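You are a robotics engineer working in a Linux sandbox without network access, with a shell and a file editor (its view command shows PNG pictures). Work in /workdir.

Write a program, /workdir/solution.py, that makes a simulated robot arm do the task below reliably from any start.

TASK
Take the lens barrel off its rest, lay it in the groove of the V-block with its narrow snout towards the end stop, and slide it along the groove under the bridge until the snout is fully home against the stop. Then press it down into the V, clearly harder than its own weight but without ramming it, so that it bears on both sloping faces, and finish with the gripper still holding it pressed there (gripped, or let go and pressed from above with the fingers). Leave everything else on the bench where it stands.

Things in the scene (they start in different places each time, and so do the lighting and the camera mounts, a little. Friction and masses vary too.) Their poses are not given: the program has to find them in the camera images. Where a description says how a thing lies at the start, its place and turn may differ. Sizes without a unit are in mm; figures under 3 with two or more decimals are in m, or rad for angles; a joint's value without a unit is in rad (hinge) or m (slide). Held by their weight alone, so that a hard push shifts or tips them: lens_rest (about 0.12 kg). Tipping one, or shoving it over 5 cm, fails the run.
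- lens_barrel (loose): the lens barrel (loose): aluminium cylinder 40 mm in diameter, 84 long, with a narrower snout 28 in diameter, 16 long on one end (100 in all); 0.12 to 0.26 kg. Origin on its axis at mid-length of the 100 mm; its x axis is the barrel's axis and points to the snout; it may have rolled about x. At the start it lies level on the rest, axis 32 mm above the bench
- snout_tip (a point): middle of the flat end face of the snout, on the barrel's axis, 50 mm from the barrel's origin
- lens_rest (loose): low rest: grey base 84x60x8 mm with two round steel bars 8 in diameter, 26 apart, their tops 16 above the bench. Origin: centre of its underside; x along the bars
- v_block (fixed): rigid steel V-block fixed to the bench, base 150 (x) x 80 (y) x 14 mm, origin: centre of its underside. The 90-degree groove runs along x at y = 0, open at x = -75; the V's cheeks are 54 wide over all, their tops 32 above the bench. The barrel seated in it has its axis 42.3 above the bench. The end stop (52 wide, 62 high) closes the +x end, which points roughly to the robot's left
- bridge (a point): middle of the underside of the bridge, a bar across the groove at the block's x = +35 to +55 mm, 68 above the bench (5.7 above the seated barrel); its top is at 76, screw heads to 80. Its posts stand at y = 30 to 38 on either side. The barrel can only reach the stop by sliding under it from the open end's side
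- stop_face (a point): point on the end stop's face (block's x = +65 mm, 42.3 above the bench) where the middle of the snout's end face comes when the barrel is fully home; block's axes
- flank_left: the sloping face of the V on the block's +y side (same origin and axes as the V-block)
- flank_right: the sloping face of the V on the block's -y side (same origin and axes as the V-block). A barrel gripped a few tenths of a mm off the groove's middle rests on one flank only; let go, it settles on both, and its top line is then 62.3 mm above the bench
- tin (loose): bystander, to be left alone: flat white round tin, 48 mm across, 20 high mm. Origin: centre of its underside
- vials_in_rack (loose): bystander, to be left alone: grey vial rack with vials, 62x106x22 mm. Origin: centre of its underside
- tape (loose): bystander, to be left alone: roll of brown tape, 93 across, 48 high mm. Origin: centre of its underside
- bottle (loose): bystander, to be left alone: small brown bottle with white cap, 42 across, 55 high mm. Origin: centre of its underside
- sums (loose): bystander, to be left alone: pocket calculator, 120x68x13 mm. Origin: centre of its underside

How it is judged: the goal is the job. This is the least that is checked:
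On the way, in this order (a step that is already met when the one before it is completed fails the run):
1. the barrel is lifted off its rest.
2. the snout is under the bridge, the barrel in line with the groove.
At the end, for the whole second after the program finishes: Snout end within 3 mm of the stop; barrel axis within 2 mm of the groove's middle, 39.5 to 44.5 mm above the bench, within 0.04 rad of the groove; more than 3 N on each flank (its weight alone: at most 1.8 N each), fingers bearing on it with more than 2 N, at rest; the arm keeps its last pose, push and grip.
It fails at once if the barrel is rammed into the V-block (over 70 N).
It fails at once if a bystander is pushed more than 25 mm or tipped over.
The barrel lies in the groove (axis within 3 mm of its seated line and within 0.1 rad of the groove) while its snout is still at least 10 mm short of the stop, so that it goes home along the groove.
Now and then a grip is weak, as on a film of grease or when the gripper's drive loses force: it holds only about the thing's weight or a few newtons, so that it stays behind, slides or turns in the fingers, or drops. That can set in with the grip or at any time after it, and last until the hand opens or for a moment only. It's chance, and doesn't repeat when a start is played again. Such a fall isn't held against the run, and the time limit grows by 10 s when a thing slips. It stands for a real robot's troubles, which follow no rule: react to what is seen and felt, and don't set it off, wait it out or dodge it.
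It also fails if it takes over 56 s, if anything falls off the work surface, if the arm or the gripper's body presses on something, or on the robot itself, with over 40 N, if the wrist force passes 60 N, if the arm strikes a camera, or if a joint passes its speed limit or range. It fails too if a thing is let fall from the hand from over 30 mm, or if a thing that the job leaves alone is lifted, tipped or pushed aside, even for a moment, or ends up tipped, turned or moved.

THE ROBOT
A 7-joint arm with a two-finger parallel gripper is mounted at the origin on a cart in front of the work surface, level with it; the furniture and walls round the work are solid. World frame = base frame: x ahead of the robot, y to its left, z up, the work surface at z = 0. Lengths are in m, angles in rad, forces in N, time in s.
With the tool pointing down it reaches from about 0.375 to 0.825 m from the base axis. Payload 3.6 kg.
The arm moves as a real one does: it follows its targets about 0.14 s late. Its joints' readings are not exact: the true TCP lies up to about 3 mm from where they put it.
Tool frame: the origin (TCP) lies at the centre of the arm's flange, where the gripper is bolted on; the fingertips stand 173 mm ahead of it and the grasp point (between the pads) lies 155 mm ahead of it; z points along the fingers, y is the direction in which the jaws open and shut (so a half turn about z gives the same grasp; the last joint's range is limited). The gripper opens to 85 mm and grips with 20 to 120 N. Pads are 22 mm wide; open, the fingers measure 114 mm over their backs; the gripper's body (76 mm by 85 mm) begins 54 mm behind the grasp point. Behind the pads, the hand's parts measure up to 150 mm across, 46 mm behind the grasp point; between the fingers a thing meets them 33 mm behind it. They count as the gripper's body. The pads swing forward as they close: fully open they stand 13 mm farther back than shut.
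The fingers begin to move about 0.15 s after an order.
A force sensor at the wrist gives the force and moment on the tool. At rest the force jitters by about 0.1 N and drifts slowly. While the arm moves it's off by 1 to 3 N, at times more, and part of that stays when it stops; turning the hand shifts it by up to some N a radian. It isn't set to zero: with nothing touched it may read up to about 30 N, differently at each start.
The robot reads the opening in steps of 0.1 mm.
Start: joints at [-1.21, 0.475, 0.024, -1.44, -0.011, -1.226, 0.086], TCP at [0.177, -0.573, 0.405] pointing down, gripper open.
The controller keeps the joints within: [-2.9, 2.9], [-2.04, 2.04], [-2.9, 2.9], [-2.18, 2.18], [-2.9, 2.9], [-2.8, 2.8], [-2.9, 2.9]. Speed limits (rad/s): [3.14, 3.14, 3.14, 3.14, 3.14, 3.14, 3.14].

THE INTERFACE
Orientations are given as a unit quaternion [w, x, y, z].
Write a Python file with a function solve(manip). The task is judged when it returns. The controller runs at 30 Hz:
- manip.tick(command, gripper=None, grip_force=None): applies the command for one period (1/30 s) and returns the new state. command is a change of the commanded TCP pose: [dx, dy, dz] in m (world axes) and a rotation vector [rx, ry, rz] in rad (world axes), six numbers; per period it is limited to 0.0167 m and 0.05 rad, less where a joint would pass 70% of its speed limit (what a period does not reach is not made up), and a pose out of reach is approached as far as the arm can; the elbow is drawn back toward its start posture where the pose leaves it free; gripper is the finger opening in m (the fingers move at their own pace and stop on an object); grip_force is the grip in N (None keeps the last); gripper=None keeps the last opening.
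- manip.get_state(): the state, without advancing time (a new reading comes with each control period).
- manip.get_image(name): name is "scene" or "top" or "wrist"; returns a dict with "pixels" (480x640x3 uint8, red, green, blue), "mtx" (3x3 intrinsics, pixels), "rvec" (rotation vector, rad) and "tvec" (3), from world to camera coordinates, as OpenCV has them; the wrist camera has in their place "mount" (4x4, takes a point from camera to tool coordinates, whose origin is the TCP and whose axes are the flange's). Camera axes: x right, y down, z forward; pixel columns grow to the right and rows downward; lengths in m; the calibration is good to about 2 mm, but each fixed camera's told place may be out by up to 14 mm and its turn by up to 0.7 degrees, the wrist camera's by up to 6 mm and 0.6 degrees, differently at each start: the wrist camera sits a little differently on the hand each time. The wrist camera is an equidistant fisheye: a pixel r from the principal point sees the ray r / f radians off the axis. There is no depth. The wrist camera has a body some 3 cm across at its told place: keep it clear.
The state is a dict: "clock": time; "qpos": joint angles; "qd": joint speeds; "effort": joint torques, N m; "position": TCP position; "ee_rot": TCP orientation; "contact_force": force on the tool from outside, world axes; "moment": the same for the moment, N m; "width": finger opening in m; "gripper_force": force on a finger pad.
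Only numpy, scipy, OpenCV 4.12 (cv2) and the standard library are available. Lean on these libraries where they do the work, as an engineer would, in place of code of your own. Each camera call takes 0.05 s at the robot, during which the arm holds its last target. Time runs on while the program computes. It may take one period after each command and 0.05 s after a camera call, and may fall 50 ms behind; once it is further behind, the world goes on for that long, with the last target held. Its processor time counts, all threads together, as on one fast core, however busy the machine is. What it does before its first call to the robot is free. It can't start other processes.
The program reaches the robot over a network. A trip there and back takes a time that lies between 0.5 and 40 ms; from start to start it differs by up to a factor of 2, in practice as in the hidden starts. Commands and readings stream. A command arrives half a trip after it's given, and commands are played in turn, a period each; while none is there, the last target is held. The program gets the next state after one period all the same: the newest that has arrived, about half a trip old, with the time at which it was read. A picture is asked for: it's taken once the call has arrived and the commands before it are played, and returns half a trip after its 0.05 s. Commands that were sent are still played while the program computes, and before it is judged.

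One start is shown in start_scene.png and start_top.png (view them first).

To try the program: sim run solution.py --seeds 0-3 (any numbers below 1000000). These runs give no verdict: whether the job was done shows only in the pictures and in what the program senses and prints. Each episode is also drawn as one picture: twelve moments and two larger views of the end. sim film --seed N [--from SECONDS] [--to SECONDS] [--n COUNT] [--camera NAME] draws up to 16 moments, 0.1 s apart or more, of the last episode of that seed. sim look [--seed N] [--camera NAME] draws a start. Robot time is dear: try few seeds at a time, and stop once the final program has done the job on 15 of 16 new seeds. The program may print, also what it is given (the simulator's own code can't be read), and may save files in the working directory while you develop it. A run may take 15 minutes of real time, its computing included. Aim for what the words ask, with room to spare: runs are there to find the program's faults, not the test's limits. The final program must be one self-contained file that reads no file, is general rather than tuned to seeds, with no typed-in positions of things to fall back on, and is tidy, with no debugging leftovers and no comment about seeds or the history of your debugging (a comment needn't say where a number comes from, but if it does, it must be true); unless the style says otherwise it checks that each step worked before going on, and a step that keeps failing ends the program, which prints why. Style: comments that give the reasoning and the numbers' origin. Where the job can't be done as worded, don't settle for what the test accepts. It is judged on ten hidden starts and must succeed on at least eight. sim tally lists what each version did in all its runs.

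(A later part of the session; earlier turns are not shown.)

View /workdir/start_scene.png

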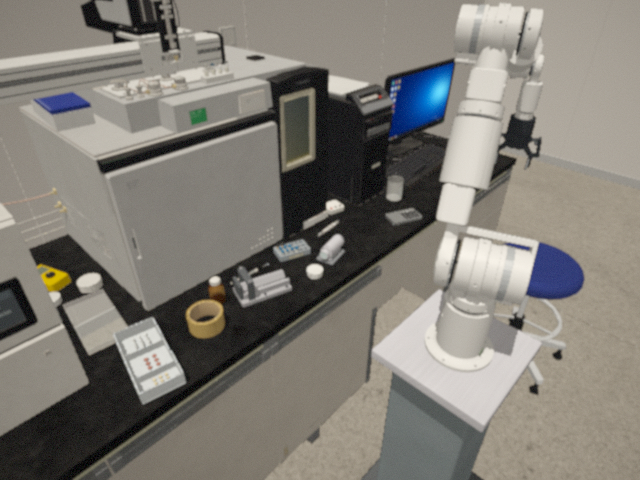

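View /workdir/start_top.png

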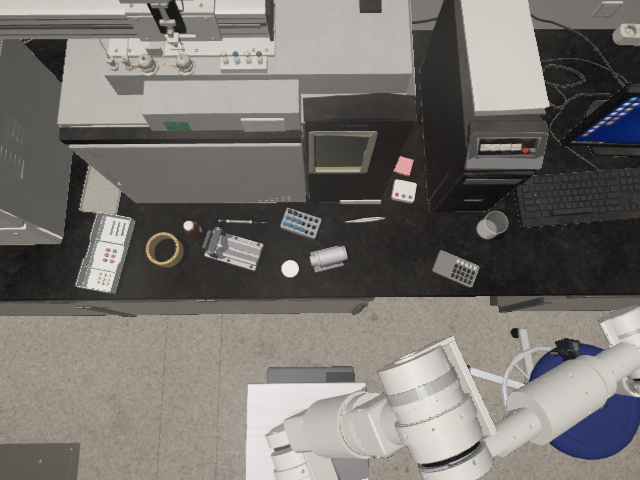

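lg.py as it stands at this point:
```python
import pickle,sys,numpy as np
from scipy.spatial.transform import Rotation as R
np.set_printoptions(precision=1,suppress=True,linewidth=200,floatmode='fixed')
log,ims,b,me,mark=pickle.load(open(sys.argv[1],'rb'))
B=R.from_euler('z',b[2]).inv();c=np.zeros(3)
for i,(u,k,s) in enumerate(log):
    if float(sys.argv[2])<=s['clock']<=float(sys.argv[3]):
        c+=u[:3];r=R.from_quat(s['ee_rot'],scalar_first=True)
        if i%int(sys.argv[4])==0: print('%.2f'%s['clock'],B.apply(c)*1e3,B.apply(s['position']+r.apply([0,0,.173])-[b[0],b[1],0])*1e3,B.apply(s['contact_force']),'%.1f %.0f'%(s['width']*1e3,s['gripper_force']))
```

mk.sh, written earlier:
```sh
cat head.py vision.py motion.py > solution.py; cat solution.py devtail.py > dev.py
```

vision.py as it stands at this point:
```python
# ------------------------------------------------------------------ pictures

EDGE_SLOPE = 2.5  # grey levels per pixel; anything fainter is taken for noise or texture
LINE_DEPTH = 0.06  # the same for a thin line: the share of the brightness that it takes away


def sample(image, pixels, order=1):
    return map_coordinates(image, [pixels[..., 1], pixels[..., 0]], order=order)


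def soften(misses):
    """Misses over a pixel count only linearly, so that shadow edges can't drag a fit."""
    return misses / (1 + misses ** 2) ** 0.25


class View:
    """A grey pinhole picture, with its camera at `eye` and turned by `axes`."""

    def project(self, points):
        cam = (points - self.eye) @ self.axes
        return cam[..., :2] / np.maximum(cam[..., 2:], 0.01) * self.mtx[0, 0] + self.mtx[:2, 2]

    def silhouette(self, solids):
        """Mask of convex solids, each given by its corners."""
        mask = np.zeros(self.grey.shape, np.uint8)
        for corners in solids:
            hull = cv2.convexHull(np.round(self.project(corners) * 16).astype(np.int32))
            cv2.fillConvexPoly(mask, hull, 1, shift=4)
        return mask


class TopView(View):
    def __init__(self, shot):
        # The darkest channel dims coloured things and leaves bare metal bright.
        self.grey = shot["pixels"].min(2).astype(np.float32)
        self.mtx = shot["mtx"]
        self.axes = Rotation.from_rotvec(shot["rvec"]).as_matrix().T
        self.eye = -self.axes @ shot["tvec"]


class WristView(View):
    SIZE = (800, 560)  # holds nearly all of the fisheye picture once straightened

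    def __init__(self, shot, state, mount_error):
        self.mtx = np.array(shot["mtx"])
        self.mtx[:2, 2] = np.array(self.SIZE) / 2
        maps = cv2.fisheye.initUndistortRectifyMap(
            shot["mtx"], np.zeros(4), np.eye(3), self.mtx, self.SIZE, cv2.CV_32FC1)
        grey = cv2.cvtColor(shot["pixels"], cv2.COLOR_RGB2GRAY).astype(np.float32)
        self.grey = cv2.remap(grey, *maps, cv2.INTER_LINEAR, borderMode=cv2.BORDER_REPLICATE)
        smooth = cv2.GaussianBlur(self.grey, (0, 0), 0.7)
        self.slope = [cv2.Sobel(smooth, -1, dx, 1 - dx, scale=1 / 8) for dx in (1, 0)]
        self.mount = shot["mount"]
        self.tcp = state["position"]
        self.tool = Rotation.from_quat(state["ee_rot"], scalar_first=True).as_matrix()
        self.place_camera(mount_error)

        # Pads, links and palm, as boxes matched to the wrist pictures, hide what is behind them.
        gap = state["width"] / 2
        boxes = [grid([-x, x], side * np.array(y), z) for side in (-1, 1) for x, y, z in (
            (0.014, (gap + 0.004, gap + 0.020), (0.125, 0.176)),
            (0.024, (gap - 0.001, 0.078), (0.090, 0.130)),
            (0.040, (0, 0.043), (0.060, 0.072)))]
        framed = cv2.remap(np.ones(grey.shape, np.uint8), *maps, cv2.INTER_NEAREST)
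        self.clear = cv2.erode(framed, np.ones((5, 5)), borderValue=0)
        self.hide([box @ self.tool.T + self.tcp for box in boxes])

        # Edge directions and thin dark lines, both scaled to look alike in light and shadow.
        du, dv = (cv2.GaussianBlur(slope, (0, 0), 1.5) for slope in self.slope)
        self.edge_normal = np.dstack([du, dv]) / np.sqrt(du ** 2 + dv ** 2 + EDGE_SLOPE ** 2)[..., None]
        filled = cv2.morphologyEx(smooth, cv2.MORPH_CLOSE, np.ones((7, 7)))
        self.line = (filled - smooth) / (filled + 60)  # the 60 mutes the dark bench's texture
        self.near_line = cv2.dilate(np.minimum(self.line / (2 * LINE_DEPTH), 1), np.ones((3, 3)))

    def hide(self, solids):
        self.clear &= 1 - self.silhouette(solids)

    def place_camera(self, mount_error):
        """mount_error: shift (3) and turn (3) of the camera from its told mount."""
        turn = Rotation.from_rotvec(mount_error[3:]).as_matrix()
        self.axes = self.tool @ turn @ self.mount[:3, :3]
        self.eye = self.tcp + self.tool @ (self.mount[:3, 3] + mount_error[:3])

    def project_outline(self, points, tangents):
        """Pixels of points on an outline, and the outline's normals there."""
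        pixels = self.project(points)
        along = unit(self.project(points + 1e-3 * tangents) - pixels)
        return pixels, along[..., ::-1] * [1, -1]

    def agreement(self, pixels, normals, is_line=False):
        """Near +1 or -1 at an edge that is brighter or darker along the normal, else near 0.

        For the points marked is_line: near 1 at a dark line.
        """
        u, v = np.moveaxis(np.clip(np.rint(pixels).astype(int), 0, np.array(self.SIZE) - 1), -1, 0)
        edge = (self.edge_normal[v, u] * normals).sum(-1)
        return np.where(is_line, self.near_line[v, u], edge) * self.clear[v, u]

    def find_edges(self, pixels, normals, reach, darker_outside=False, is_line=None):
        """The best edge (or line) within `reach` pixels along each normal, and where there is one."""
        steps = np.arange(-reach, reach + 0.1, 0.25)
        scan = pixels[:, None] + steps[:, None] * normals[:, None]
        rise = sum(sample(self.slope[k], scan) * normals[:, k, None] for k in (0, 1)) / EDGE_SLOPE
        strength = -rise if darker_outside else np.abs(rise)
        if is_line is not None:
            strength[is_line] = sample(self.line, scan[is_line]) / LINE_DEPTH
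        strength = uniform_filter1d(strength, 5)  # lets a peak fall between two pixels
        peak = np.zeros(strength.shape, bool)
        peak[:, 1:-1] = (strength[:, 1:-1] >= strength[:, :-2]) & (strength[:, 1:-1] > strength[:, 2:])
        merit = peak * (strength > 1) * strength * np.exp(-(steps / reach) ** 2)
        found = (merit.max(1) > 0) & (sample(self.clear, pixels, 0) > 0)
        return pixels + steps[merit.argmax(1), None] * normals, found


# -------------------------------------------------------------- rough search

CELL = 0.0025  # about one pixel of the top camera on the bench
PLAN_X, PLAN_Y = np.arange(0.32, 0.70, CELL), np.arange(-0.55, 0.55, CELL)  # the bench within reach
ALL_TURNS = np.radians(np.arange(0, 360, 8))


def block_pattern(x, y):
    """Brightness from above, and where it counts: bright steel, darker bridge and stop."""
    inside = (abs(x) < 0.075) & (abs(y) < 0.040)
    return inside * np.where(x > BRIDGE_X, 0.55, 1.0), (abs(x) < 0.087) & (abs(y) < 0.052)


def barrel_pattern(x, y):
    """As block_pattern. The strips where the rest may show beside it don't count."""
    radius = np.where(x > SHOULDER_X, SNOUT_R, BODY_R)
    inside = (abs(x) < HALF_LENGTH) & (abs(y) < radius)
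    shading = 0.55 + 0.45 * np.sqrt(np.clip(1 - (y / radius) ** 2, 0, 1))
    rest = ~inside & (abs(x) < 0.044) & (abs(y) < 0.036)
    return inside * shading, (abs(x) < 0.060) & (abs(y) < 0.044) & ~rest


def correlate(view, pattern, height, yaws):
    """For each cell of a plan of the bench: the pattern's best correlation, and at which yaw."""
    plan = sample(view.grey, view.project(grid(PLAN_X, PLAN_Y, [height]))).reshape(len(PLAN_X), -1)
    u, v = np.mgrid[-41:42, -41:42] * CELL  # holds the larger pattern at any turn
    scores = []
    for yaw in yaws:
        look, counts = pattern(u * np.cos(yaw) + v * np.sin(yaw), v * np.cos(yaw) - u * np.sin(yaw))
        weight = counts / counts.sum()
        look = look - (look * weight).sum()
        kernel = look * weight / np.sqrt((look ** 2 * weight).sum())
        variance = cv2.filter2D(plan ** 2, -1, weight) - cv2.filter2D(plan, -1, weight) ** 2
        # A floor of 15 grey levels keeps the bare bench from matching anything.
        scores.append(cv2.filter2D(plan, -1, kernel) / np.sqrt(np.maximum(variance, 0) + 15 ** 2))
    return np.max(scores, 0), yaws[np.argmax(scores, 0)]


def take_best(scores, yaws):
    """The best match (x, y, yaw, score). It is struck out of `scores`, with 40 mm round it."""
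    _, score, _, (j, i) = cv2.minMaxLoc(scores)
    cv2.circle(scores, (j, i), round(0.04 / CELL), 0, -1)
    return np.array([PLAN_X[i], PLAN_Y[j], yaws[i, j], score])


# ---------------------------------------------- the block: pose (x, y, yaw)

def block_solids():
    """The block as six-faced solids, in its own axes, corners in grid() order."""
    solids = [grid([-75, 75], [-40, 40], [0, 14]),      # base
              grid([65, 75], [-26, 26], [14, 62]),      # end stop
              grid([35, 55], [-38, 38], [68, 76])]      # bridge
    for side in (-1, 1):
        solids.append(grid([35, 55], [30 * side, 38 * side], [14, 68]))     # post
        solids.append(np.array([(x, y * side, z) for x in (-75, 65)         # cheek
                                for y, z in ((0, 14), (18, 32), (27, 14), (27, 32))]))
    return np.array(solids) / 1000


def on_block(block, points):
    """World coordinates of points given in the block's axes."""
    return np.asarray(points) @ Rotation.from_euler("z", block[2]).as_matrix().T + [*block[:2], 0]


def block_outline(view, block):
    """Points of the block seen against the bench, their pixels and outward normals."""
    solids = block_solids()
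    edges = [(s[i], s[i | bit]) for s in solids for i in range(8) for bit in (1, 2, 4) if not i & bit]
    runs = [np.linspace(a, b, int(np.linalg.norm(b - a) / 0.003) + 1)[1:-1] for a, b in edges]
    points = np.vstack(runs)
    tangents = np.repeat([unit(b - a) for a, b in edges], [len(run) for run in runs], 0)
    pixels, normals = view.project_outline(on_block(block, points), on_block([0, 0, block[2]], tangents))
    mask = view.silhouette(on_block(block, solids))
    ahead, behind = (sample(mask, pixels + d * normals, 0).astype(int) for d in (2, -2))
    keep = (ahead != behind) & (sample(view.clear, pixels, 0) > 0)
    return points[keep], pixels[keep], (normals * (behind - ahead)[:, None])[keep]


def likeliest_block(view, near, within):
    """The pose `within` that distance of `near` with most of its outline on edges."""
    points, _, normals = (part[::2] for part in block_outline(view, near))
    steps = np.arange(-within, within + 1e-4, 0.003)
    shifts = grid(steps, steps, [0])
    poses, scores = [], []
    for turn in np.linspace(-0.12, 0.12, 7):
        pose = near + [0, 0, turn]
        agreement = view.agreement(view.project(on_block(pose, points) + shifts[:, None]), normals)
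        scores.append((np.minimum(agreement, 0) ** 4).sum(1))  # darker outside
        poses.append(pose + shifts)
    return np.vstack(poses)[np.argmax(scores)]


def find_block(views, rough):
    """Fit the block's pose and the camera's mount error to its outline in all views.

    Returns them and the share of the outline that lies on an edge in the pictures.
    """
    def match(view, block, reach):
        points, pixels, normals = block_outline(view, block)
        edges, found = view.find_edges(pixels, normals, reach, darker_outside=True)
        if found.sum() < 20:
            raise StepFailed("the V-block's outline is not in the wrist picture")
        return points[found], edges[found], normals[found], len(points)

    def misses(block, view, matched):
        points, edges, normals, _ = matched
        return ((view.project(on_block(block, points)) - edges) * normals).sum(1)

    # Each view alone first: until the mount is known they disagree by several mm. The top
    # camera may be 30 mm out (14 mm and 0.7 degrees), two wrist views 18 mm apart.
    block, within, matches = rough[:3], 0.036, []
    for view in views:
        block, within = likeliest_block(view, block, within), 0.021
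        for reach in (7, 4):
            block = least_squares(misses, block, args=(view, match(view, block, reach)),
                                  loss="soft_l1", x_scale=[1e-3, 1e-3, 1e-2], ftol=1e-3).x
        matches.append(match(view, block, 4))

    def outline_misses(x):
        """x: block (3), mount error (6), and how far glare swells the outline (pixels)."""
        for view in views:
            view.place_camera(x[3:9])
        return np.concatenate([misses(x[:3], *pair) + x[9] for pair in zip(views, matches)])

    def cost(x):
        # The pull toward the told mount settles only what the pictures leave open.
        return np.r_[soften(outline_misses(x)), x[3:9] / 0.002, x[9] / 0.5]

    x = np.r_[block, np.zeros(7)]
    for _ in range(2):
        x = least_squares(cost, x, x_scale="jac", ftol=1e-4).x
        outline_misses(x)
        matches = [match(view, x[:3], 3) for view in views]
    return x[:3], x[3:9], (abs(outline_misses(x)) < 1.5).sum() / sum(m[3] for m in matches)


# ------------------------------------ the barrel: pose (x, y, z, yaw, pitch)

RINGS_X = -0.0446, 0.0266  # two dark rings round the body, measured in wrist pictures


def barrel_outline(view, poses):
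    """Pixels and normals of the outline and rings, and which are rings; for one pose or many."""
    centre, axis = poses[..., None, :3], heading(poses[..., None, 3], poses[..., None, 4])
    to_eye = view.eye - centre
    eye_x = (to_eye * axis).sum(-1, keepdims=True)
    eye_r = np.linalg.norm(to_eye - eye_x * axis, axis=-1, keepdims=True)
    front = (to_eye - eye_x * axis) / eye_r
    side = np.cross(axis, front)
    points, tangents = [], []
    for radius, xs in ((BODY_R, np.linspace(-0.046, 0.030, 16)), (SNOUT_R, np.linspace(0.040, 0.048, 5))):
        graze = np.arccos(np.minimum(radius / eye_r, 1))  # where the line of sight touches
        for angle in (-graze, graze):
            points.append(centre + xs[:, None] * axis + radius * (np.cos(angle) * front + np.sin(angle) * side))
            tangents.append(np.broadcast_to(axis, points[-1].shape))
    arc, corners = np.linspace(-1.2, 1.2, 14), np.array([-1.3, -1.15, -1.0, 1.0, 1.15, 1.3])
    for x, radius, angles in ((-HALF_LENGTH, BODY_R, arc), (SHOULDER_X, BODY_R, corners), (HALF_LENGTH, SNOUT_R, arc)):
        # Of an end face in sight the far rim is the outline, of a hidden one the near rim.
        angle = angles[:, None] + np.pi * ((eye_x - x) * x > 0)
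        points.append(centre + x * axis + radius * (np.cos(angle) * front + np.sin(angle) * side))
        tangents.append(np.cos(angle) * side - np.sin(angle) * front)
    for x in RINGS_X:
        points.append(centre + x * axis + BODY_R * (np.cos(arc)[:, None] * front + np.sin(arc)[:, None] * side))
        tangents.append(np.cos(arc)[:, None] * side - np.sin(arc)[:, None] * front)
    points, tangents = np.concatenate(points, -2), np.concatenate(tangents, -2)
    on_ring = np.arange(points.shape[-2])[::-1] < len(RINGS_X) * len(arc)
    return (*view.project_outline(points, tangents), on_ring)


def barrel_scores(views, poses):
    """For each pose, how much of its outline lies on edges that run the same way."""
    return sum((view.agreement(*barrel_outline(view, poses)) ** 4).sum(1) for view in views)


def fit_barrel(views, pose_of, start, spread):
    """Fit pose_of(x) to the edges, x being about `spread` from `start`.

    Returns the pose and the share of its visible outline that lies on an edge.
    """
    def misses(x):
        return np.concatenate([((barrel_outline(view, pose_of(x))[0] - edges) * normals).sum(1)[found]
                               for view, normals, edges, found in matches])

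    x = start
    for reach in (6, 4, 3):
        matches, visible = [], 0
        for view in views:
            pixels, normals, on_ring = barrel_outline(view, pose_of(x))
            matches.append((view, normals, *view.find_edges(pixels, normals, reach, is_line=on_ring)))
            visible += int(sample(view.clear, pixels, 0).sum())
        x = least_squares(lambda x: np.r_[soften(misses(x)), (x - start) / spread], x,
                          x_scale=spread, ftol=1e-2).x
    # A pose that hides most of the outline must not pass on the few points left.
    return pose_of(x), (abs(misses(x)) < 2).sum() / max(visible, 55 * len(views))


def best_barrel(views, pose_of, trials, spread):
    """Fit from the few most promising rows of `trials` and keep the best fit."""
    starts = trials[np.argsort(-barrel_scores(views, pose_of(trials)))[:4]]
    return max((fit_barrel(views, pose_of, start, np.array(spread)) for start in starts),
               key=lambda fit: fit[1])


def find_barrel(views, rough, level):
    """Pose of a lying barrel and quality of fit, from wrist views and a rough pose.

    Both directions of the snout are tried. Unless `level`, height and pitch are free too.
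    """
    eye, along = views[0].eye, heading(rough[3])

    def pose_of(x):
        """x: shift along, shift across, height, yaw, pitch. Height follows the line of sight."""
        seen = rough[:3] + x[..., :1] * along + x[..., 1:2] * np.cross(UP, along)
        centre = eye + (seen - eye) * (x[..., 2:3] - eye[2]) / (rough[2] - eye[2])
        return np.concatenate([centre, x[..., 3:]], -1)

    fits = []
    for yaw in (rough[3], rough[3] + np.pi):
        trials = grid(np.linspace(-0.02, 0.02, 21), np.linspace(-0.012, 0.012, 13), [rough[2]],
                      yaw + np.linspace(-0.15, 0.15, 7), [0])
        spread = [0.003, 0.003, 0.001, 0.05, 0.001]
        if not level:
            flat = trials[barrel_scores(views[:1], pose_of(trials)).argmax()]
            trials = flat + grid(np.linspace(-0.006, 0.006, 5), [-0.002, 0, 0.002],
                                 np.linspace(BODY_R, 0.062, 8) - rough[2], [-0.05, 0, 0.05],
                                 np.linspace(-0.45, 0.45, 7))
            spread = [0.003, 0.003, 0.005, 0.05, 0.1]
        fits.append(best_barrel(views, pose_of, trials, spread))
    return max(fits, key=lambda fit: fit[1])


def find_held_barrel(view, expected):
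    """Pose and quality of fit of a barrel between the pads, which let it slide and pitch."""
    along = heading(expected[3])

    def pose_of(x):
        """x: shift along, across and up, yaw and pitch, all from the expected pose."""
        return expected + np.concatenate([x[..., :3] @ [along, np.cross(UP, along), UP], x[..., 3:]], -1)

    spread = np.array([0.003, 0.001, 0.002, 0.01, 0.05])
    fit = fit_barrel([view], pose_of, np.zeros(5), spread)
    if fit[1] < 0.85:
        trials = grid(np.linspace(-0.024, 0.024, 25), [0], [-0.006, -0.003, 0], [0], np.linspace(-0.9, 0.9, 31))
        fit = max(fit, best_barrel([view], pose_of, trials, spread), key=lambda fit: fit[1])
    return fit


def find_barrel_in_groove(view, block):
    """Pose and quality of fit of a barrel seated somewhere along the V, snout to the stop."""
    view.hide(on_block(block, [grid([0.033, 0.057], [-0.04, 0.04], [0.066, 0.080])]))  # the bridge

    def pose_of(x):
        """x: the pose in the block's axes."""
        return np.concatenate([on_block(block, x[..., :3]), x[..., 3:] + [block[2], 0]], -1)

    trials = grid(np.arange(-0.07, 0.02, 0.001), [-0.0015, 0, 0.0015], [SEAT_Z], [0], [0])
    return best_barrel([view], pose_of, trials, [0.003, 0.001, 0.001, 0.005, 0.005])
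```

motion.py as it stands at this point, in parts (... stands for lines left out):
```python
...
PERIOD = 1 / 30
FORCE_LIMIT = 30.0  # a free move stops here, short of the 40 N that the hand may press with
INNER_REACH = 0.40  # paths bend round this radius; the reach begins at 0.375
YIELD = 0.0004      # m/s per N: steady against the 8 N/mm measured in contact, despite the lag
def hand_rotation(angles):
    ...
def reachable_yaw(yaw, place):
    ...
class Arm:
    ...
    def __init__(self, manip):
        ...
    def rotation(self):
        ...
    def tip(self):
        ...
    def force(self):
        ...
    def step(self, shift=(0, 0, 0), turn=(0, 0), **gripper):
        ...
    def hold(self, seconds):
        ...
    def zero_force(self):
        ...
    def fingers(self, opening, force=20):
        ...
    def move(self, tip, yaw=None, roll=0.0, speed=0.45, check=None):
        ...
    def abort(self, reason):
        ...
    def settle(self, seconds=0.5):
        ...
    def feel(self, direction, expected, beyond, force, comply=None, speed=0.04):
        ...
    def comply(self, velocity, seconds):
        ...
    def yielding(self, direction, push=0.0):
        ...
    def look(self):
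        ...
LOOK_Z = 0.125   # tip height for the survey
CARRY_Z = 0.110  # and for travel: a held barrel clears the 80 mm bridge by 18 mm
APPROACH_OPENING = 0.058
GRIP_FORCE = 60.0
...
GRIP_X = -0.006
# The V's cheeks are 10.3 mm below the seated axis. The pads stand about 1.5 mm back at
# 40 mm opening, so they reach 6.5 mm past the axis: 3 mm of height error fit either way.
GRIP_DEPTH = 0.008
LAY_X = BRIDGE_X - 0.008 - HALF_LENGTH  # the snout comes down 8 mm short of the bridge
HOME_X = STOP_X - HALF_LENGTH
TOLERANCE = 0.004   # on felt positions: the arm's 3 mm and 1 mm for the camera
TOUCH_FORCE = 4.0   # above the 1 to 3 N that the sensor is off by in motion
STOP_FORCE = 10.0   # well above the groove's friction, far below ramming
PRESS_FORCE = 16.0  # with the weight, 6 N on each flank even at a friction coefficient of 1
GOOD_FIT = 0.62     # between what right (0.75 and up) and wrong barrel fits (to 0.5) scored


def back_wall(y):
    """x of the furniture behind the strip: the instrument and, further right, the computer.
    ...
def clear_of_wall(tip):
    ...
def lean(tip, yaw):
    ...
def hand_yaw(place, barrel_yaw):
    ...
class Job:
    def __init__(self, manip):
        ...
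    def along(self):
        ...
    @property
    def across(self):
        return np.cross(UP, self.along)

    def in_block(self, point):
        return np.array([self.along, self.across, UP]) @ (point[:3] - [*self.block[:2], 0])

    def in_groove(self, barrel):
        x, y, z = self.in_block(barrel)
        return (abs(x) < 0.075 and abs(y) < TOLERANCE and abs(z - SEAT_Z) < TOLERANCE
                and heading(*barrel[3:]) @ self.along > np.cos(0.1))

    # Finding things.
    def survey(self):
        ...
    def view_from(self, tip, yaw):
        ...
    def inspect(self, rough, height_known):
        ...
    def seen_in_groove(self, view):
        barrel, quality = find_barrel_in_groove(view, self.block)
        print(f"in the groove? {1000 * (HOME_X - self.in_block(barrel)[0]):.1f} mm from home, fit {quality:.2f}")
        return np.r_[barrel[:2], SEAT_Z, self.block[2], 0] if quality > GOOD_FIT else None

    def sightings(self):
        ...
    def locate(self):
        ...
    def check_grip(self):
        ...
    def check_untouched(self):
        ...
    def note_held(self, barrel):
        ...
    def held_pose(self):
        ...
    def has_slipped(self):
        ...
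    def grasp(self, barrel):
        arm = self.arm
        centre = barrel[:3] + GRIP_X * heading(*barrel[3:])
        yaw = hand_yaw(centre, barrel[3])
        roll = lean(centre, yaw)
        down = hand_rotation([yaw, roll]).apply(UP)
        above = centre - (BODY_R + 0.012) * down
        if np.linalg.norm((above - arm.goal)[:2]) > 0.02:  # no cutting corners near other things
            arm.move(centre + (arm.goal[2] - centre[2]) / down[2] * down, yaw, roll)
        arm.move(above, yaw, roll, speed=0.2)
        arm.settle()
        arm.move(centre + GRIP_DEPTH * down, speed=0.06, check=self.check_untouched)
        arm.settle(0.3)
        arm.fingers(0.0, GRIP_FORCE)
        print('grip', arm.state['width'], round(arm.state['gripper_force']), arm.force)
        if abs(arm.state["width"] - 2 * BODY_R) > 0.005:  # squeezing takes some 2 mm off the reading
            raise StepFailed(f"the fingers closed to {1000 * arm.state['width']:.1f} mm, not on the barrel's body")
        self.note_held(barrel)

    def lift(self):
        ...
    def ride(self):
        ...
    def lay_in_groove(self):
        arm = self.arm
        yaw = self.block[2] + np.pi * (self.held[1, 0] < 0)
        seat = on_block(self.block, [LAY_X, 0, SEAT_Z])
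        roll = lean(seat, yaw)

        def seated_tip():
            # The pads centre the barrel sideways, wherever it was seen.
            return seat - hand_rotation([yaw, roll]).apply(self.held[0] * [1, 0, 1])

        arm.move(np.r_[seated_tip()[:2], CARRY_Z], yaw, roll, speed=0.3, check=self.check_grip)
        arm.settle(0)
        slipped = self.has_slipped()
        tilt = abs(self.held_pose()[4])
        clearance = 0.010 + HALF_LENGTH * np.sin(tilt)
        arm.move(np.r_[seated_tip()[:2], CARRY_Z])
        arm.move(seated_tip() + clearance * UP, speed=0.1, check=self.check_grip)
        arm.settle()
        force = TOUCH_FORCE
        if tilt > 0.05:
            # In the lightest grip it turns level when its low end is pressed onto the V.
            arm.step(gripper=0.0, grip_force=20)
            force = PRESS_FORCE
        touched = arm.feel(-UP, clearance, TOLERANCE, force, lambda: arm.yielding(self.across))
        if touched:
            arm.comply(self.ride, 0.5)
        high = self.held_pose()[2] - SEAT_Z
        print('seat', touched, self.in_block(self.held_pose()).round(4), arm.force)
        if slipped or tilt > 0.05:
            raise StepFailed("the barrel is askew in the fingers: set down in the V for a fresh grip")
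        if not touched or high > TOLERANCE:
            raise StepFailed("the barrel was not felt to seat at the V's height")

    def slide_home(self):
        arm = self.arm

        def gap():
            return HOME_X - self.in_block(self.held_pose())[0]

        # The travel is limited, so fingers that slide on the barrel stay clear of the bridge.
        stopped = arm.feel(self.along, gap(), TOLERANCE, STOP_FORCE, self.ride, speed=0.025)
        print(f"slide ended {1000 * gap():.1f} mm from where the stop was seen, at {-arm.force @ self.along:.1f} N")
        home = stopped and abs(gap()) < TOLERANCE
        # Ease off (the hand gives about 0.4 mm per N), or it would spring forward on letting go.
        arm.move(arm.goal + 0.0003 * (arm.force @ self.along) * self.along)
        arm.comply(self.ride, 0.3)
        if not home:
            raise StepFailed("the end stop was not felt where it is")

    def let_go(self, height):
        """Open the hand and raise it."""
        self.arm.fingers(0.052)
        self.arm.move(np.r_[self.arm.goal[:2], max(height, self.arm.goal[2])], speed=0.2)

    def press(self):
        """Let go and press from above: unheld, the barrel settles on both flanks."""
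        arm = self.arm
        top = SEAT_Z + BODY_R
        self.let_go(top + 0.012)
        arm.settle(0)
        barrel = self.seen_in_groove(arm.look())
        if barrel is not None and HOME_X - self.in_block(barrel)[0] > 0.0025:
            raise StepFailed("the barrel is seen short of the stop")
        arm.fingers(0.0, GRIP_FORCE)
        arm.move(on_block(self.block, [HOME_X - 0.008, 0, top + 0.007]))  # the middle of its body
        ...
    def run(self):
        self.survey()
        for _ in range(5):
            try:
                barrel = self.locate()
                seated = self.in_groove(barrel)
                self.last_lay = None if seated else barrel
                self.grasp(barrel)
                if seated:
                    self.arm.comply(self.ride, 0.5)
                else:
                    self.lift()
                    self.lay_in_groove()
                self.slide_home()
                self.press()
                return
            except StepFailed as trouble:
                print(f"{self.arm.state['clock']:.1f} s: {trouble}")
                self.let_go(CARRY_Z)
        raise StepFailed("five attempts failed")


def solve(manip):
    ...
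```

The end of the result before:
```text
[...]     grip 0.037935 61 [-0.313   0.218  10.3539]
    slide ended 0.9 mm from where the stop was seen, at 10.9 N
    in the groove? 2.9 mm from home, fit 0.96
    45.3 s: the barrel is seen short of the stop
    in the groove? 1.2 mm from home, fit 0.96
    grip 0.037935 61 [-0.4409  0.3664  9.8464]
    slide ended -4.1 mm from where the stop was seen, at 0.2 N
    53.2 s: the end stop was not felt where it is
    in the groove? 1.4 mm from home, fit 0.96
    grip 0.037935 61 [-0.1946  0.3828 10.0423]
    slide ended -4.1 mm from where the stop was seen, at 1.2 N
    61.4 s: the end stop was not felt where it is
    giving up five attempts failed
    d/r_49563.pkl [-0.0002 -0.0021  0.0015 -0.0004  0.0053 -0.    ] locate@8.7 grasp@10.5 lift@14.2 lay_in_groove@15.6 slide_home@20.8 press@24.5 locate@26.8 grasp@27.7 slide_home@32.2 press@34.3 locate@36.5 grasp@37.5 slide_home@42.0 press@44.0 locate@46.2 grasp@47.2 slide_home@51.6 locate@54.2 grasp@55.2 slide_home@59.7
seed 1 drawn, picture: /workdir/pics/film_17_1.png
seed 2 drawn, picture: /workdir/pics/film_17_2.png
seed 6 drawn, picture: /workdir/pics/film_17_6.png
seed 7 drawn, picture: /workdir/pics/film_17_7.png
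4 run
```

```bash
cd /workdir; cat > t4.py <<'E'
exec(open('head.py').read()+open('vision.py').read())
import pickle,time,glob
np.set_printoptions(precision=4,suppress=True,linewidth=200)
o=[]
for f in glob.glob('d/r_*'):
    log,ims,b,me,mark=pickle.load(open(f,'rb'));k=0
    for n,i,s in ims:
        if n!='wrist' or s['clock']<20 or s['width']<.045:continue
        v=WristView(i,s,me);tip=v.tcp+v.tool[:,2]*.173
        if np.linalg.norm(tip[:2]-b[:2])>.06: continue
        p,q=find_barrel_in_groove(WristView(i,s,me),b);g0=15-1e3*(p[:2]-b[:2])@heading(b[2])[:2]
        eye=v.eye.copy();d=np.zeros(3)
        for reach in (5,3):
            pts,px,nr=block_outline(v,b);e,fo=v.find_edges(px,nr,reach,True)
            def c(d):
                v.eye=eye+d;return np.r_[soften(((v.project(on_block(b,pts))-e)*nr).sum(1)[fo]),d/.002]
            d=least_squares(c,d,x_scale=1e-3).x;c(d)
        p,q1=find_barrel_in_groove(v,b);g1=15-1e3*(p[:2]-b[:2])@heading(b[2])[:2]
        print(f,'%.1f z=%.3f  %.1f (%.2f) -> %.1f (%.2f)'%(s['clock'],tip[2],g0,q,g1,q1),d)
        if g0<8 and k<2:
            k+=1;c0=v.project(on_block(b,[.055,0,.055]))
            o.append(cv2.resize(cv2.getRectSubPix(v.grey,(160,130),tuple(c0.tolist())),None,fx=3,fy=3,interpolation=cv2.INTER_CUBIC))
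cv2.imwrite('m.png',np.vstack([np.hstack(o[0:8:2]),np.hstack(o[1:8:2])])*1.3)
E
python3 t4.py; python3 lg.py d/r_51238.pkl 21.7 26.6 3;  python3 lg.py d/r_49563.pkl 51.3 53.3 4
```

View /workdir/m.png

```text
d/r_49563.pkl 25.8 z=0.074  2.8 (0.96) -> 2.4 (0.96) [-0.0012  0.0005  0.0004]
d/r_49563.pkl 27.7 z=0.110  1.4 (0.96) -> 0.5 (0.97) [-0.0008  0.001   0.0008]
d/r_49563.pkl 35.6 z=0.074  3.0 (0.96) -> 4.3 (0.99) [-0.0012  0.0004  0.0002]
d/r_49563.pkl 37.5 z=0.110  1.2 (0.96) -> 0.3 (0.96) [-0.0008  0.001   0.0008]
d/r_49563.pkl 45.3 z=0.074  2.9 (0.96) -> 3.9 (0.97) [-0.0012  0.0009  0.0005]
d/r_49563.pkl 47.2 z=0.110  1.2 (0.96) -> 0.3 (0.97) [-0.0008  0.001   0.0008]
d/r_49563.pkl 55.2 z=0.110  1.4 (0.96) -> 0.5 (0.96) [-0.0008  0.001   0.0008]
d/r_50049.pkl 31.9 z=0.110  35.4 (0.89) -> 35.7 (0.89) [-0.0003 -0.0002  0.0015]
d/r_50049.pkl 40.6 z=0.074  4.0 (0.92) -> 3.6 (0.92) [-0.0007  0.0005  0.0006]
d/r_50049.pkl 42.5 z=0.110  1.6 (0.99) -> 0.3 (0.99) [0.     0.0012 0.0009]
d/r_50049.pkl 50.4 z=0.074  4.4 (0.97) -> 3.7 (0.97) [-0.0007  0.0009  0.0008]
d/r_50049.pkl 52.3 z=0.110  1.6 (0.99) -> 0.3 (0.99) [-0.0001  0.0013  0.0009]
d/r_50049.pkl 60.3 z=0.074  4.6 (0.99) -> 3.8 (0.99) [-0.0007  0.0009  0.0008]
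d/r_51238.pkl 27.0 z=0.074  3.4 (0.95) -> 3.2 (0.94) [-0.0003  0.0005  0.0006]
d/r_51238.pkl 28.9 z=0.110  0.9 (0.97) -> 0.3 (0.99) [-0.0008  0.0008  0.0003]
d/r_51238.pkl 36.7 z=0.074  3.8 (0.90) -> 3.1 (0.91) [-0.0003  0.0005  0.0006]
d/r_51238.pkl 38.6 z=0.110  0.7 (0.99) -> 0.1 (0.97) [-0.0007  0.0008  0.0004]
d/r_51238.pkl 46.2 z=0.074  3.5 (0.94) -> 3.1 (0.93) [-0.0003  0.0005  0.0006]
d/r_51238.pkl 48.1 z=0.110  0.7 (0.99) -> 0.1 (0.97) [-0.0007  0.0008  0.0004]
d/r_51238.pkl 55.8 z=0.074  3.4 (0.93) -> 3.5 (0.93) [-0.0003  0.0006  0.0007]
d/r_48212.pkl 26.9 z=0.074  4.8 (0.88) -> 4.2 (0.96) [-0.0005  0.0011  0.0006]
d/r_48212.pkl 28.7 z=0.110  1.6 (0.91) -> 0.3 (0.90) [0.0005 0.0014 0.0004]
d/r_48212.pkl 36.8 z=0.074  1.8 (0.73) -> 3.8 (0.83) [-0.0005  0.0011  0.0006]
21.77 [ 0.3 -0.0 -0.1] [-29.2  -0.4  34.7] [ -3.2   0.8 -16.9] 37.9 61
21.88 [ 2.7 -0.0 -0.1] [-29.1  -0.4  34.6] [ -3.8   0.8 -16.4] 37.9 61
21.98 [ 5.2 -0.0 -0.2] [-29.1  -0.5  34.6] [ -3.9   1.0 -16.7] 37.9 61
22.07 [ 7.7 -0.0 -0.2] [-28.8  -0.5  34.4] [ -5.8   4.8 -12.2] 37.9 61
22.18 [10.2  0.1 -0.1] [-25.6  -0.6  34.5] [ -5.1   3.6 -13.3] 37.9 61
22.27 [12.7  0.2 -0.0] [-21.3  -0.6  34.6] [ -4.7   2.6 -15.3] 37.9 61
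22.38 [15.2  0.2 -0.1] [-18.1  -0.6  34.6] [ -4.4   1.1 -16.9] 37.9 61
22.48 [17.7  0.2 -0.1] [-15.4  -0.5  34.6] [ -4.3   1.2 -17.1] 37.9 61
22.57 [20.2  0.2 -0.2] [-12.7  -0.5  34.7] [ -4.5   0.4 -17.2] 37.9 61
22.68 [22.7  0.2 -0.3] [-10.1  -0.5  34.6] [ -4.4   0.2 -16.8] 37.9 61
22.77 [25.2  0.2 -0.3] [-7.7 -0.5 34.6] [ -4.8   0.4 -15.8] 37.9 61
22.88 [27.7  0.1 -0.4] [-5.2 -0.5 34.6] [ -4.3   0.5 -15.7] 37.9 61
22.98 [30.2  0.1 -0.4] [-2.7 -0.5 34.6] [ -4.9   0.3 -15.0] 37.9 61
23.07 [32.4  0.1 -0.4] [-0.3 -0.5 34.6] [ -4.8   0.3 -14.7] 37.9 61
23.18 [33.9  0.0 -0.3] [ 2.1 -0.5 34.5] [ -4.7   0.1 -14.3] 37.9 61
23.27 [35.0 -0.0 -0.3] [ 3.9 -0.5 34.6] [ -4.9   0.2 -14.2] 37.9 61
23.38 [35.6 -0.1 -0.2] [ 5.2 -0.5 34.6] [ -4.6   0.0 -13.9] 37.9 61
23.48 [36.1 -0.1 -0.2] [ 6.1 -0.5 34.6] [ -4.9   0.1 -14.1] 37.9 61
23.57 [36.6 -0.2 -0.1] [ 6.7 -0.5 34.6] [ -4.8  -0.2 -14.3] 37.9 61
23.68 [37.1 -0.2 -0.1] [ 7.2 -0.5 34.6] [ -4.5  -0.1 -14.6] 37.9 61
23.77 [37.6 -0.3 -0.1] [ 7.8 -0.5 34.6] [ -4.5  -0.1 -14.8] 37.9 61
23.88 [38.1 -0.3 -0.1] [ 8.3 -0.5 34.6] [ -4.8   0.1 -15.1] 37.9 61
23.98 [38.6 -0.3 -0.0] [ 8.8 -0.5 34.6] [ -4.7   0.3 -15.4] 37.9 61
24.07 [39.1 -0.4 -0.1] [ 9.0 -0.5 34.6] [ -5.3   0.2 -15.2] 37.9 61
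24.18 [39.6 -0.4 -0.0] [ 9.1 -0.5 34.6] [ -6.4   0.3 -14.6] 37.9 61
24.27 [40.1 -0.4 -0.0] [ 9.1 -0.5 34.6] [ -8.1   1.1 -13.8] 37.9 61
24.38 [40.6 -0.4  0.1] [ 9.1 -0.5 34.5] [ -8.9   1.7 -14.0] 37.9 61
24.48 [41.1 -0.4  0.1] [ 9.1 -0.5 34.5] [ -9.3   2.2 -14.1] 37.9 61
24.57 [41.6 -0.4  0.1] [ 9.1 -0.6 34.5] [ -9.6   2.3 -14.5] 37.9 61
24.68 [42.1 -0.3  0.2] [ 9.1 -0.6 34.5] [-10.0   2.6 -14.8] 37.9 61
24.77 [42.6 -0.2  0.2] [ 9.1 -0.6 34.5] [-10.0   2.9 -15.0] 37.9 61
24.88 [43.1 -0.2  0.2] [ 9.1 -0.6 34.5] [-10.5   3.2 -15.1] 37.9 61
24.98 [43.6 -0.1  0.2] [ 9.1 -0.6 34.5] [-11.6   3.2 -14.6] 37.9 61
25.07 [44.1 -0.0  0.2] [ 9.1 -0.6 34.5] [-12.4   3.5 -14.5] 37.9 61
25.18 [44.6  0.1  0.3] [ 9.1 -0.6 34.5] [-13.0   3.9 -14.7] 37.9 61
25.27 [43.9  0.2  0.3] [ 9.1 -0.6 34.5] [-13.7   4.1 -14.2] 37.9 61
25.38 [41.3  0.2  0.3] [ 9.1 -0.6 34.5] [-13.2   4.1 -14.6] 37.9 61
25.48 [40.8  0.2  0.3] [ 9.1 -0.6 34.5] [-12.5   3.7 -14.7] 37.9 61
25.57 [40.8  0.3  0.4] [ 9.1 -0.7 34.5] [-12.6   4.1 -13.1] 37.9 61
25.68 [40.8  0.5  0.5] [ 9.1 -0.7 34.5] [-12.5   4.2 -12.8] 37.9 61
25.77 [40.8  0.5  0.5] [ 9.1 -0.6 34.5] [-12.1   4.3 -12.0] 37.9 61
25.88 [40.8  0.5  0.5] [ 9.1 -0.6 34.5] [-11.9   4.2 -11.6] 37.9 61
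25.98 [40.8  0.5  0.5] [15.0 -0.0 33.9] [ -4.5  -1.4 -17.6] 50.9 0
26.07 [40.8  0.5  0.5] [16.6  2.1 34.0] [ -4.7   0.4 -16.7] 52.0 0
26.18 [40.8  0.5  2.4] [14.5  0.1 33.9] [ -3.9   1.4 -17.3] 52.0 0
26.27 [40.8  0.5 11.6] [12.1 -1.2 35.3] [ -4.3   0.8 -17.6] 52.0 0
26.38 [40.8  0.5 24.4] [10.8  1.0 41.1] [ -3.4   1.3 -17.8] 52.0 0
26.48 [40.8  0.5 35.4] [ 9.3  1.9 52.1] [ -3.6   0.5 -17.3] 52.0 0
26.57 [40.8  0.5 39.6] [10.1  0.4 64.2] [ -3.7   0.7 -17.2] 52.0 0
51.38 [ 0.0 -0.1 -0.2] [ 7.6 -0.6 34.1] [11.2  8.5  1.3] 39.7 6
51.52 [ 0.0 -0.1 -0.4] [ 7.5 -0.6 33.9] [11.5  8.6  2.1] 39.7 5
51.65 [ 0.0 -0.1 -0.6] [ 7.1 -0.6 33.7] [11.1  8.7  2.1] 39.7 5
51.78 [ 0.7 -0.2 -0.8] [ 6.8 -0.6 33.4] [11.6  8.4  2.2] 39.7 5
51.92 [ 1.3 -0.3 -1.0] [ 6.7 -0.6 33.1] [10.7  8.6  1.9] 39.7 5
52.05 [ 2.0 -0.3 -1.2] [ 8.0 -0.6 33.0] [10.7  9.6  1.9] 39.7 5
52.18 [ 2.7 -0.3 -1.4] [ 9.4 -0.6 32.9] [10.5  9.4  1.7] 39.7 5
52.32 [ 3.3 -0.3 -1.6] [10.4 -0.7 32.8] [10.5  9.6  1.8] 39.7 5
52.45 [ 4.0 -0.3 -1.8] [11.2 -0.7 32.6] [10.3  9.6  1.9] 39.7 5
52.58 [ 4.7 -0.3 -2.0] [11.9 -0.7 32.4] [10.1  9.6  2.3] 39.7 5
52.72 [ 5.3 -0.3 -2.2] [12.5 -0.7 32.3] [10.4  9.7  2.0] 39.7 5
52.85 [ 6.0 -0.3 -2.4] [13.2 -0.7 32.1] [10.4  9.7  2.0] 39.7 5
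52.98 [ 6.1 -0.3 -2.6] [13.8 -0.7 31.9] [10.6  9.5  1.9] 39.7 5
53.12 [ 6.1 -0.3 -2.8] [14.0 -0.7 31.7] [10.7  9.7  1.9] 39.7 5
53.25 [ 6.1 -0.3 -2.9] [14.1 -0.7 31.6] [11.2 10.2 10.8] 39.1 24
[ WARN:0@4.399] global loadsave.cpp:1063 imwrite_ Unsupported depth image for selected encoder is fallbacked to CV_8U.
```

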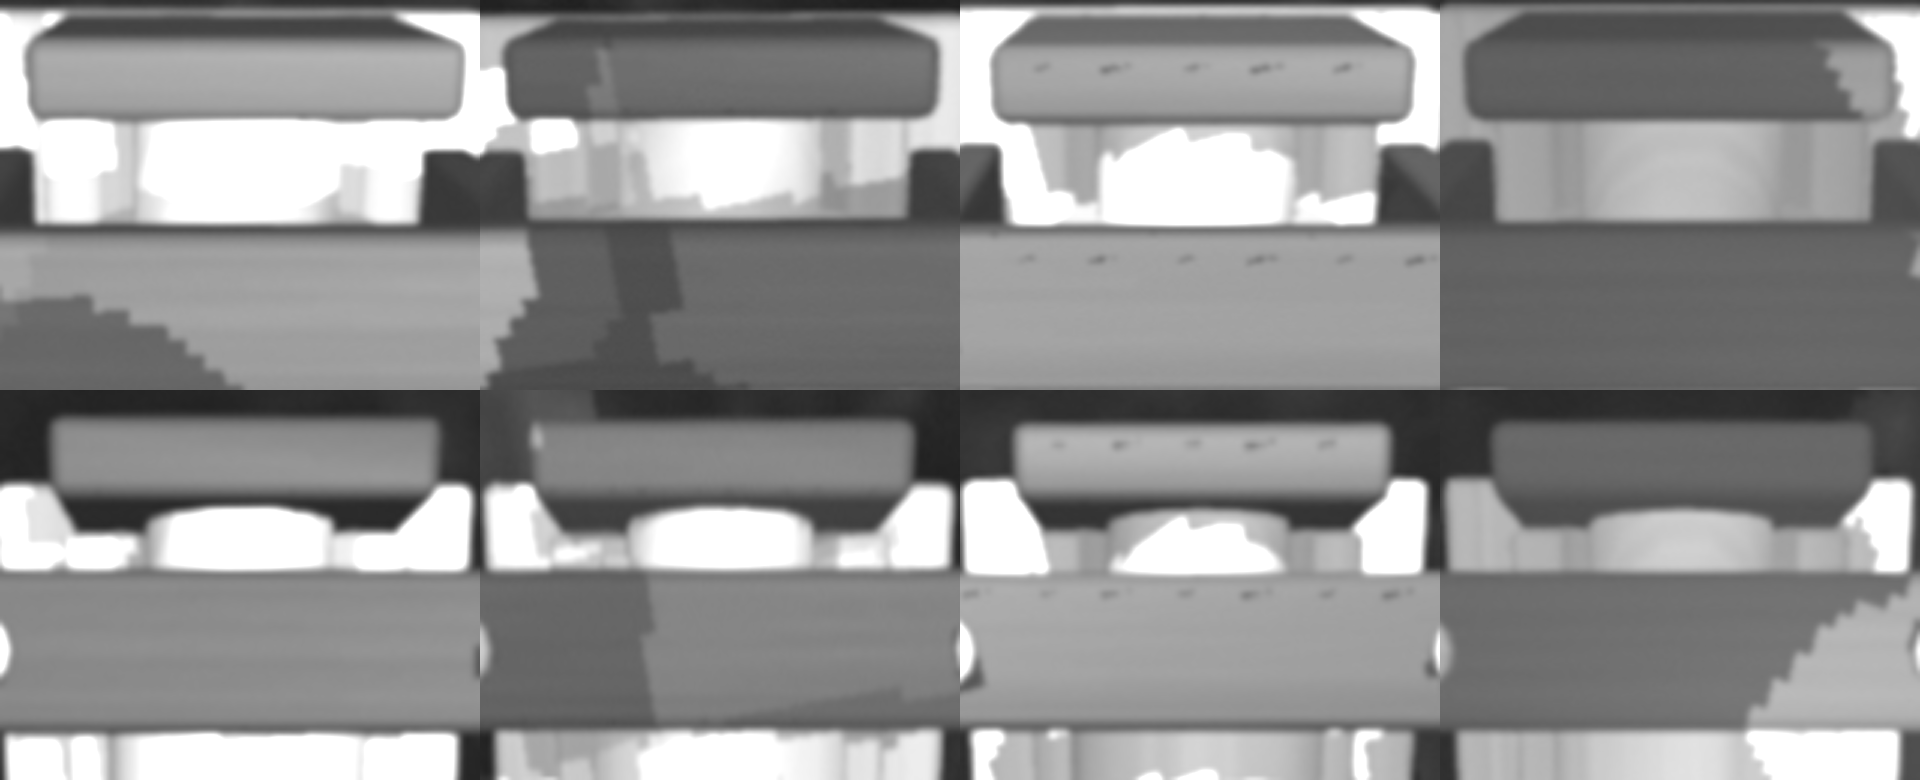

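```bash
cd /workdir; cat > ed.py <<'E'
class F:
    def __init__(s,n): s.n=n;s.s=open(n).read()
    def rep(s,a,b):
        assert a in s.s,a
        s.s=s.s.replace(a,b);open(s.n,'w').write(s.s)
    def span(s,a,b,new):
        i=s.s.index(a);j=s.s.index(b,i) if b else len(s.s);s.s=s.s[:i]+new+s.s[j:];open(s.n,'w').write(s.s)
E
python3 - <<'E'
from ed import F
v=F('vision.py')
v.rep('''snout to the stop."""
''','''snout to the stop."""
    align_view(view, block)
''')
v.rep('''# ------------------------------------ the barrel''','''def align_view(view, block):
    """Shift the view's camera until the block's outline fits: that cancels the arm's error."""
    eye, shift = view.eye, np.zeros(3)

    def cost(shift):
        view.eye = eye + shift
        misses = ((view.project(on_block(block, points)) - edges) * normals).sum(1)
        return np.r_[soften(misses[found]), shift / 0.002]

    for reach in (5, 3):
        points, pixels, normals = block_outline(view, block)
        edges, found = view.find_edges(pixels, normals, reach, darker_outside=True)
        shift = least_squares(cost, shift, x_scale=1e-3).x
        view.eye = eye + shift


# ------------------------------------ the barrel''')
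m=F('motion.py')
m.rep("STOP_FORCE = 10.0   # well above the groove's friction, far below ramming","STOP_FORCE = 7.0    # sliding was measured to take 1 to 3 N")
m.rep("TOUCH_FORCE = 4.0 ","HOME_GAP = 0.0012   # a barrel touching the stop was seen up to 0.5 mm from it\nTOUCH_FORCE = 4.0 ")
m.rep('''    def in_groove(self''','''    def gap(self, barrel):
        """How far the snout still is from the stop."""
        return HOME_X - self.in_block(barrel)[0]

    def in_groove(self''')
m.rep("(HOME_X - self.in_block(barrel)[0]):.1f","self.gap(barrel):.1f")
m.span("    def slide_home","        arm.settle()\n        if not arm.feel(-UP, 0.007",'''    def slide_home(self):
        arm = self.arm
        # The travel is limited, so fingers that slide on the barrel stay clear of the bridge.
        stopped = arm.feel(self.along, self.gap(self.held_pose()), TOLERANCE, STOP_FORCE, self.ride, speed=0.025)
        gap = self.gap(self.held_pose())
        print(f"slide ended {1000 * gap:.1f} mm from where the stop was seen, at {-arm.force @ self.along:.1f} N")
        # The hand gives some 0.5 mm per N this way: ease off, or it springs forward on letting go.
        for _ in range(round(1.2 / PERIOD)):
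            if -arm.force @ self.along < 2.5:
                break
            arm.step((self.ride() + 4 * arm.yielding(self.along)) * PERIOD)
        if not stopped or abs(gap) > TOLERANCE:
            raise StepFailed("the end stop was not felt where it is")

    def let_go(self):
        """Open the hand and raise it."""
        self.arm.fingers(0.052)
        self.arm.move(np.r_[self.arm.goal[:2], max(CARRY_Z, self.arm.goal[2])], speed=0.2)

    def press(self):
        """Press from above with the fingers shut: unheld, the barrel bears on both flanks."""
        arm = self.arm
        top = SEAT_Z + BODY_R
        above = on_block(self.block, [HOME_X - 0.008, 0, top + 0.007])  # the middle of its body
        arm.fingers(0.0, GRIP_FORCE)
        arm.move(above, self.block[2], lean(above, self.block[2]), speed=0.12)
''')
m.span("        for _ in range(5):","def solve",'''        # Each round starts from where the barrel is seen to lie. Without mishap it takes two:
        # one brings it home, the next sees it there and presses.
        for _ in range(7):
            try:
                barrel = self.locate()
                seated = self.in_groove(barrel)
                self.last_lay = None if seated else barrel
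                if seated and self.gap(barrel) < HOME_GAP:
                    self.press()
                    return
                self.grasp(barrel)
                if seated:
                    self.arm.comply(self.ride, 0.5)
                else:
                    self.lift()
                    self.lay_in_groove()
                self.slide_home()
            except StepFailed as trouble:
                print(f"{self.arm.state['clock']:.1f} s: {trouble}")
            self.let_go()
        raise StepFailed("the barrel is not home and pressed after seven rounds")


''')
E
sh mk.sh; rm d/r_*; sim run dev.py --seeds 8-13
```

```text
seed 8: ran (34.05 s, 1.46 s of it while the program computed)
  peaks (forces smoothed over 0.04 s; joint_speed as a share of its limit): {'wrist_N': 19.96, 'joint_speed': 0.44}
  printed:
    block at [0.4511 0.1941 1.7405], fit 0.82
    barrel at [ 0.485  -0.1531  0.0315  1.3992  0.    ], fit 0.94
    grip 0.037935 61 [ 0.2695 -0.1124  7.4096]
    held [-0.0006 -0.0003 -0.0014 -0.0047  0.0071] 0.99 0.037935 60
    held [-0.0005 -0.0006 -0.0013 -0.0032  0.003 ] 0.96 0.037935 60
    seat True [-0.0232 -0.0007  0.0423] [ 0.185  -0.5687  3.3683]
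    slide ended 0.3 mm from where the stop was seen, at 7.8 N
    in the groove? -0.0 mm from home, fit 0.94
    press [ 0.0057 -0.0003  0.0616] 3.0755222172125882 1.6814265712010452
    done: barrel home and pressed with 19.4 N
    d/r_51575.pkl [ 0.0022  0.0015 -0.0009  0.0028  0.0011  0.0036] locate@8.8 grasp@10.8 lift@14.5 lay_in_groove@15.9 slide_home@21.4 locate@26.2 press@27.2
seed 9: ran (32.43 s, 1.41 s of it while the program computed)
  peaks (forces smoothed over 0.04 s; joint_speed as a share of its limit): {'wrist_N': 18.57, 'joint_speed': 0.45}
  printed:
    block at [ 0.4808 -0.1175  1.7393], fit 0.81
    barrel at [ 0.4779  0.1442  0.0316  2.3222 -0.0003], fit 0.90
    grip 0.037935 61 [-0.2424 -0.4811  3.9631]
    held [ 0.0009  0.0014 -0.0007  0.005   0.0153] 0.95 0.037935 60
    held [0.0013 0.0007 0.0001 0.0071 0.0051] 0.89 0.037935 60
    seat True [-0.0231  0.0014  0.0422] [-2.1556  1.3844 15.9355]
    slide ended 1.8 mm from where the stop was seen, at 6.9 N
    in the groove? 0.2 mm from home, fit 0.86
    press [0.0056 0.0006 0.0617] 1.6606627150561055 1.1872543061706158
    done: barrel home and pressed with 18.6 N
    d/r_51776.pkl [ 0.0004 -0.0026 -0.0017  0.0024 -0.0019  0.0032] locate@7.9 grasp@9.8 lift@13.6 lay_in_groove@15.0 slide_home@20.4 locate@24.5 press@25.5
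seed 10: ran (43.88 s, 1.73 s of it while the program computed)
  peaks (forces smoothed over 0.04 s; joint_speed as a share of its limit): {'wrist_N': 19.15, 'joint_speed': 0.48}
  printed:
    block at [0.4767 0.1582 1.3673], fit 0.86
    barrel at [ 0.4529 -0.1974  0.0312  1.6193  0.    ], fit 0.96
    grip 0.037935 61 [-0.3232 -0.2424  2.3033]
    held [ 0.0005 -0.0002 -0.0018  0.0008  0.0056] 0.99 0.037935 60
    held [ 0.0003 -0.0006 -0.0024 -0.002   0.0064] 0.82 0.037935 60
    seat True [-0.0228 -0.0005  0.0421] [0.2141 0.3092 6.0305]
    slide ended 0.4 mm from where the stop was seen, at 8.4 N
    in the groove? 1.7 mm from home, fit 0.81
    grip 0.037935 61 [0.072  0.1403 9.5692]
    slide ended -0.4 mm from where the stop was seen, at 7.0 N
    in the groove? -0.1 mm from home, fit 0.82
    press [ 0.0059 -0.0003  0.0616] -0.8838514744572135 1.2671163596903428
    done: barrel home and pressed with 19.1 N
    d/r_50502.pkl [ 0.0045  0.0034 -0.004  -0.0014 -0.0004  0.0002] locate@8.7 grasp@10.8 lift@14.5 lay_in_groove@15.9 slide_home@22.0 locate@27.1 grasp@28.1 slide_home@32.6 locate@35.9 press@36.9
seed 11: ran (33.58 s, 1.43 s of it while the program computed)
  peaks (forces smoothed over 0.04 s; joint_speed as a share of its limit): {'wrist_N': 18.32, 'joint_speed': 0.5}
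  printed:
    block at [0.4761 0.1533 1.292 ], fit 0.78
    barrel at [ 0.4488 -0.0594  0.0294  1.5629  0.0001], fit 0.98
    grip 0.037935 60 [-1.2454  0.2787  5.0161]
    held [-0.0001 -0.001  -0.0037  0.0009  0.0055] 0.96 0.037935 60
    held [-0.0003 -0.001  -0.0032 -0.0009 -0.0001] 0.97 0.037935 60
    seat True [-0.0229 -0.0005  0.0422] [2.9786 0.0838 4.2012]
    slide ended 0.1 mm from where the stop was seen, at 7.3 N
    in the groove? 0.4 mm from home, fit 1.00
    press [ 0.006  -0.0003  0.0616] -0.32707670486402923 1.0865478786263347
    done: barrel home and pressed with 18.2 N
    d/r_50985.pkl [ 0.0046 -0.0024 -0.0014  0.003   0.0035 -0.0003] locate@8.7 grasp@10.4 lift@14.0 lay_in_groove@15.4 slide_home@20.6 locate@25.6 press@26.6
seed 12: ran (34.23 s, 1.48 s of it while the program computed)
  peaks (forces smoothed over 0.04 s; joint_speed as a share of its limit): {'wrist_N': 16.31, 'joint_speed': 0.44}
  printed:
    block at [ 0.472  -0.2139  1.3772], fit 0.84
    barrel at [ 0.4865  0.2269  0.0326  0.9892 -0.0001], fit 0.93
    grip 0.037935 61 [-0.3263  0.0159  3.0941]
    held [ 0.0006 -0.0006 -0.0004  0.0006  0.008 ] 0.99 0.037935 60
    held [ 0.0008 -0.0003 -0.0001 -0.0018  0.0018] 1.0 0.037935 60
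    seat True [-0.0227 -0.      0.0421] [0.2398 0.0271 6.536 ]
    slide ended 0.8 mm from where the stop was seen, at 7.4 N
    in the groove? 0.0 mm from home, fit 0.96
    press [0.0055 0.0004 0.0617] 2.8154834072021897 0.5116918142739818
    done: barrel home and pressed with 16.1 N
    d/r_50905.pkl [-0.0018  0.0004  0.0006  0.0004  0.0022  0.0028] locate@7.7 grasp@9.9 lift@13.7 lay_in_groove@15.1 slide_home@21.6 locate@26.4 press@27.4
seed 13: ran (34.6 s, 1.46 s of it while the program computed)
  peaks (forces smoothed over 0.04 s; joint_speed as a share of its limit): {'wrist_N': 16.75, 'joint_speed': 0.44}
  printed:
    block at [ 0.4516 -0.2478  1.4275], fit 0.91
    barrel at [0.5072 0.2188 0.0317 1.4064 0.    ], fit 0.96
    grip 0.037935 61 [-0.4187  0.6099  2.9742]
    held [ 0.0005 -0.0004 -0.0011 -0.      0.0071] 0.99 0.037935 60
    held [ 0.0005 -0.0004 -0.0014 -0.0012  0.0072] 0.87 0.037935 60
    seat True [-0.0231  0.0004  0.0422] [-1.2482  1.0147  8.8319]
    slide ended 0.9 mm from where the stop was seen, at 8.1 N
    in the groove? -0.1 mm from home, fit 0.96
    press [0.0056 0.0006 0.0617] 2.6710531220695435 -0.4036949845254564
    done: barrel home and pressed with 16.1 N
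    d/r_50497.pkl [ 0.0008 -0.003   0.0008  0.0052 -0.0035  0.0031] locate@7.5 grasp@9.9 lift@13.6 lay_in_groove@15.0 slide_home@21.8 locate@26.8 press@27.7
seed 8 drawn, picture: /workdir/pics/film_23_8.png
seed 9 drawn, picture: /workdir/pics/film_23_9.png
seed 10 drawn, picture: /workdir/pics/film_23_10.png
seed 11 drawn, picture: /workdir/pics/film_23_11.png
seed 12 drawn, picture: /workdir/pics/film_23_12.png
seed 13 drawn, picture: /workdir/pics/film_23_13.png
6 run
```

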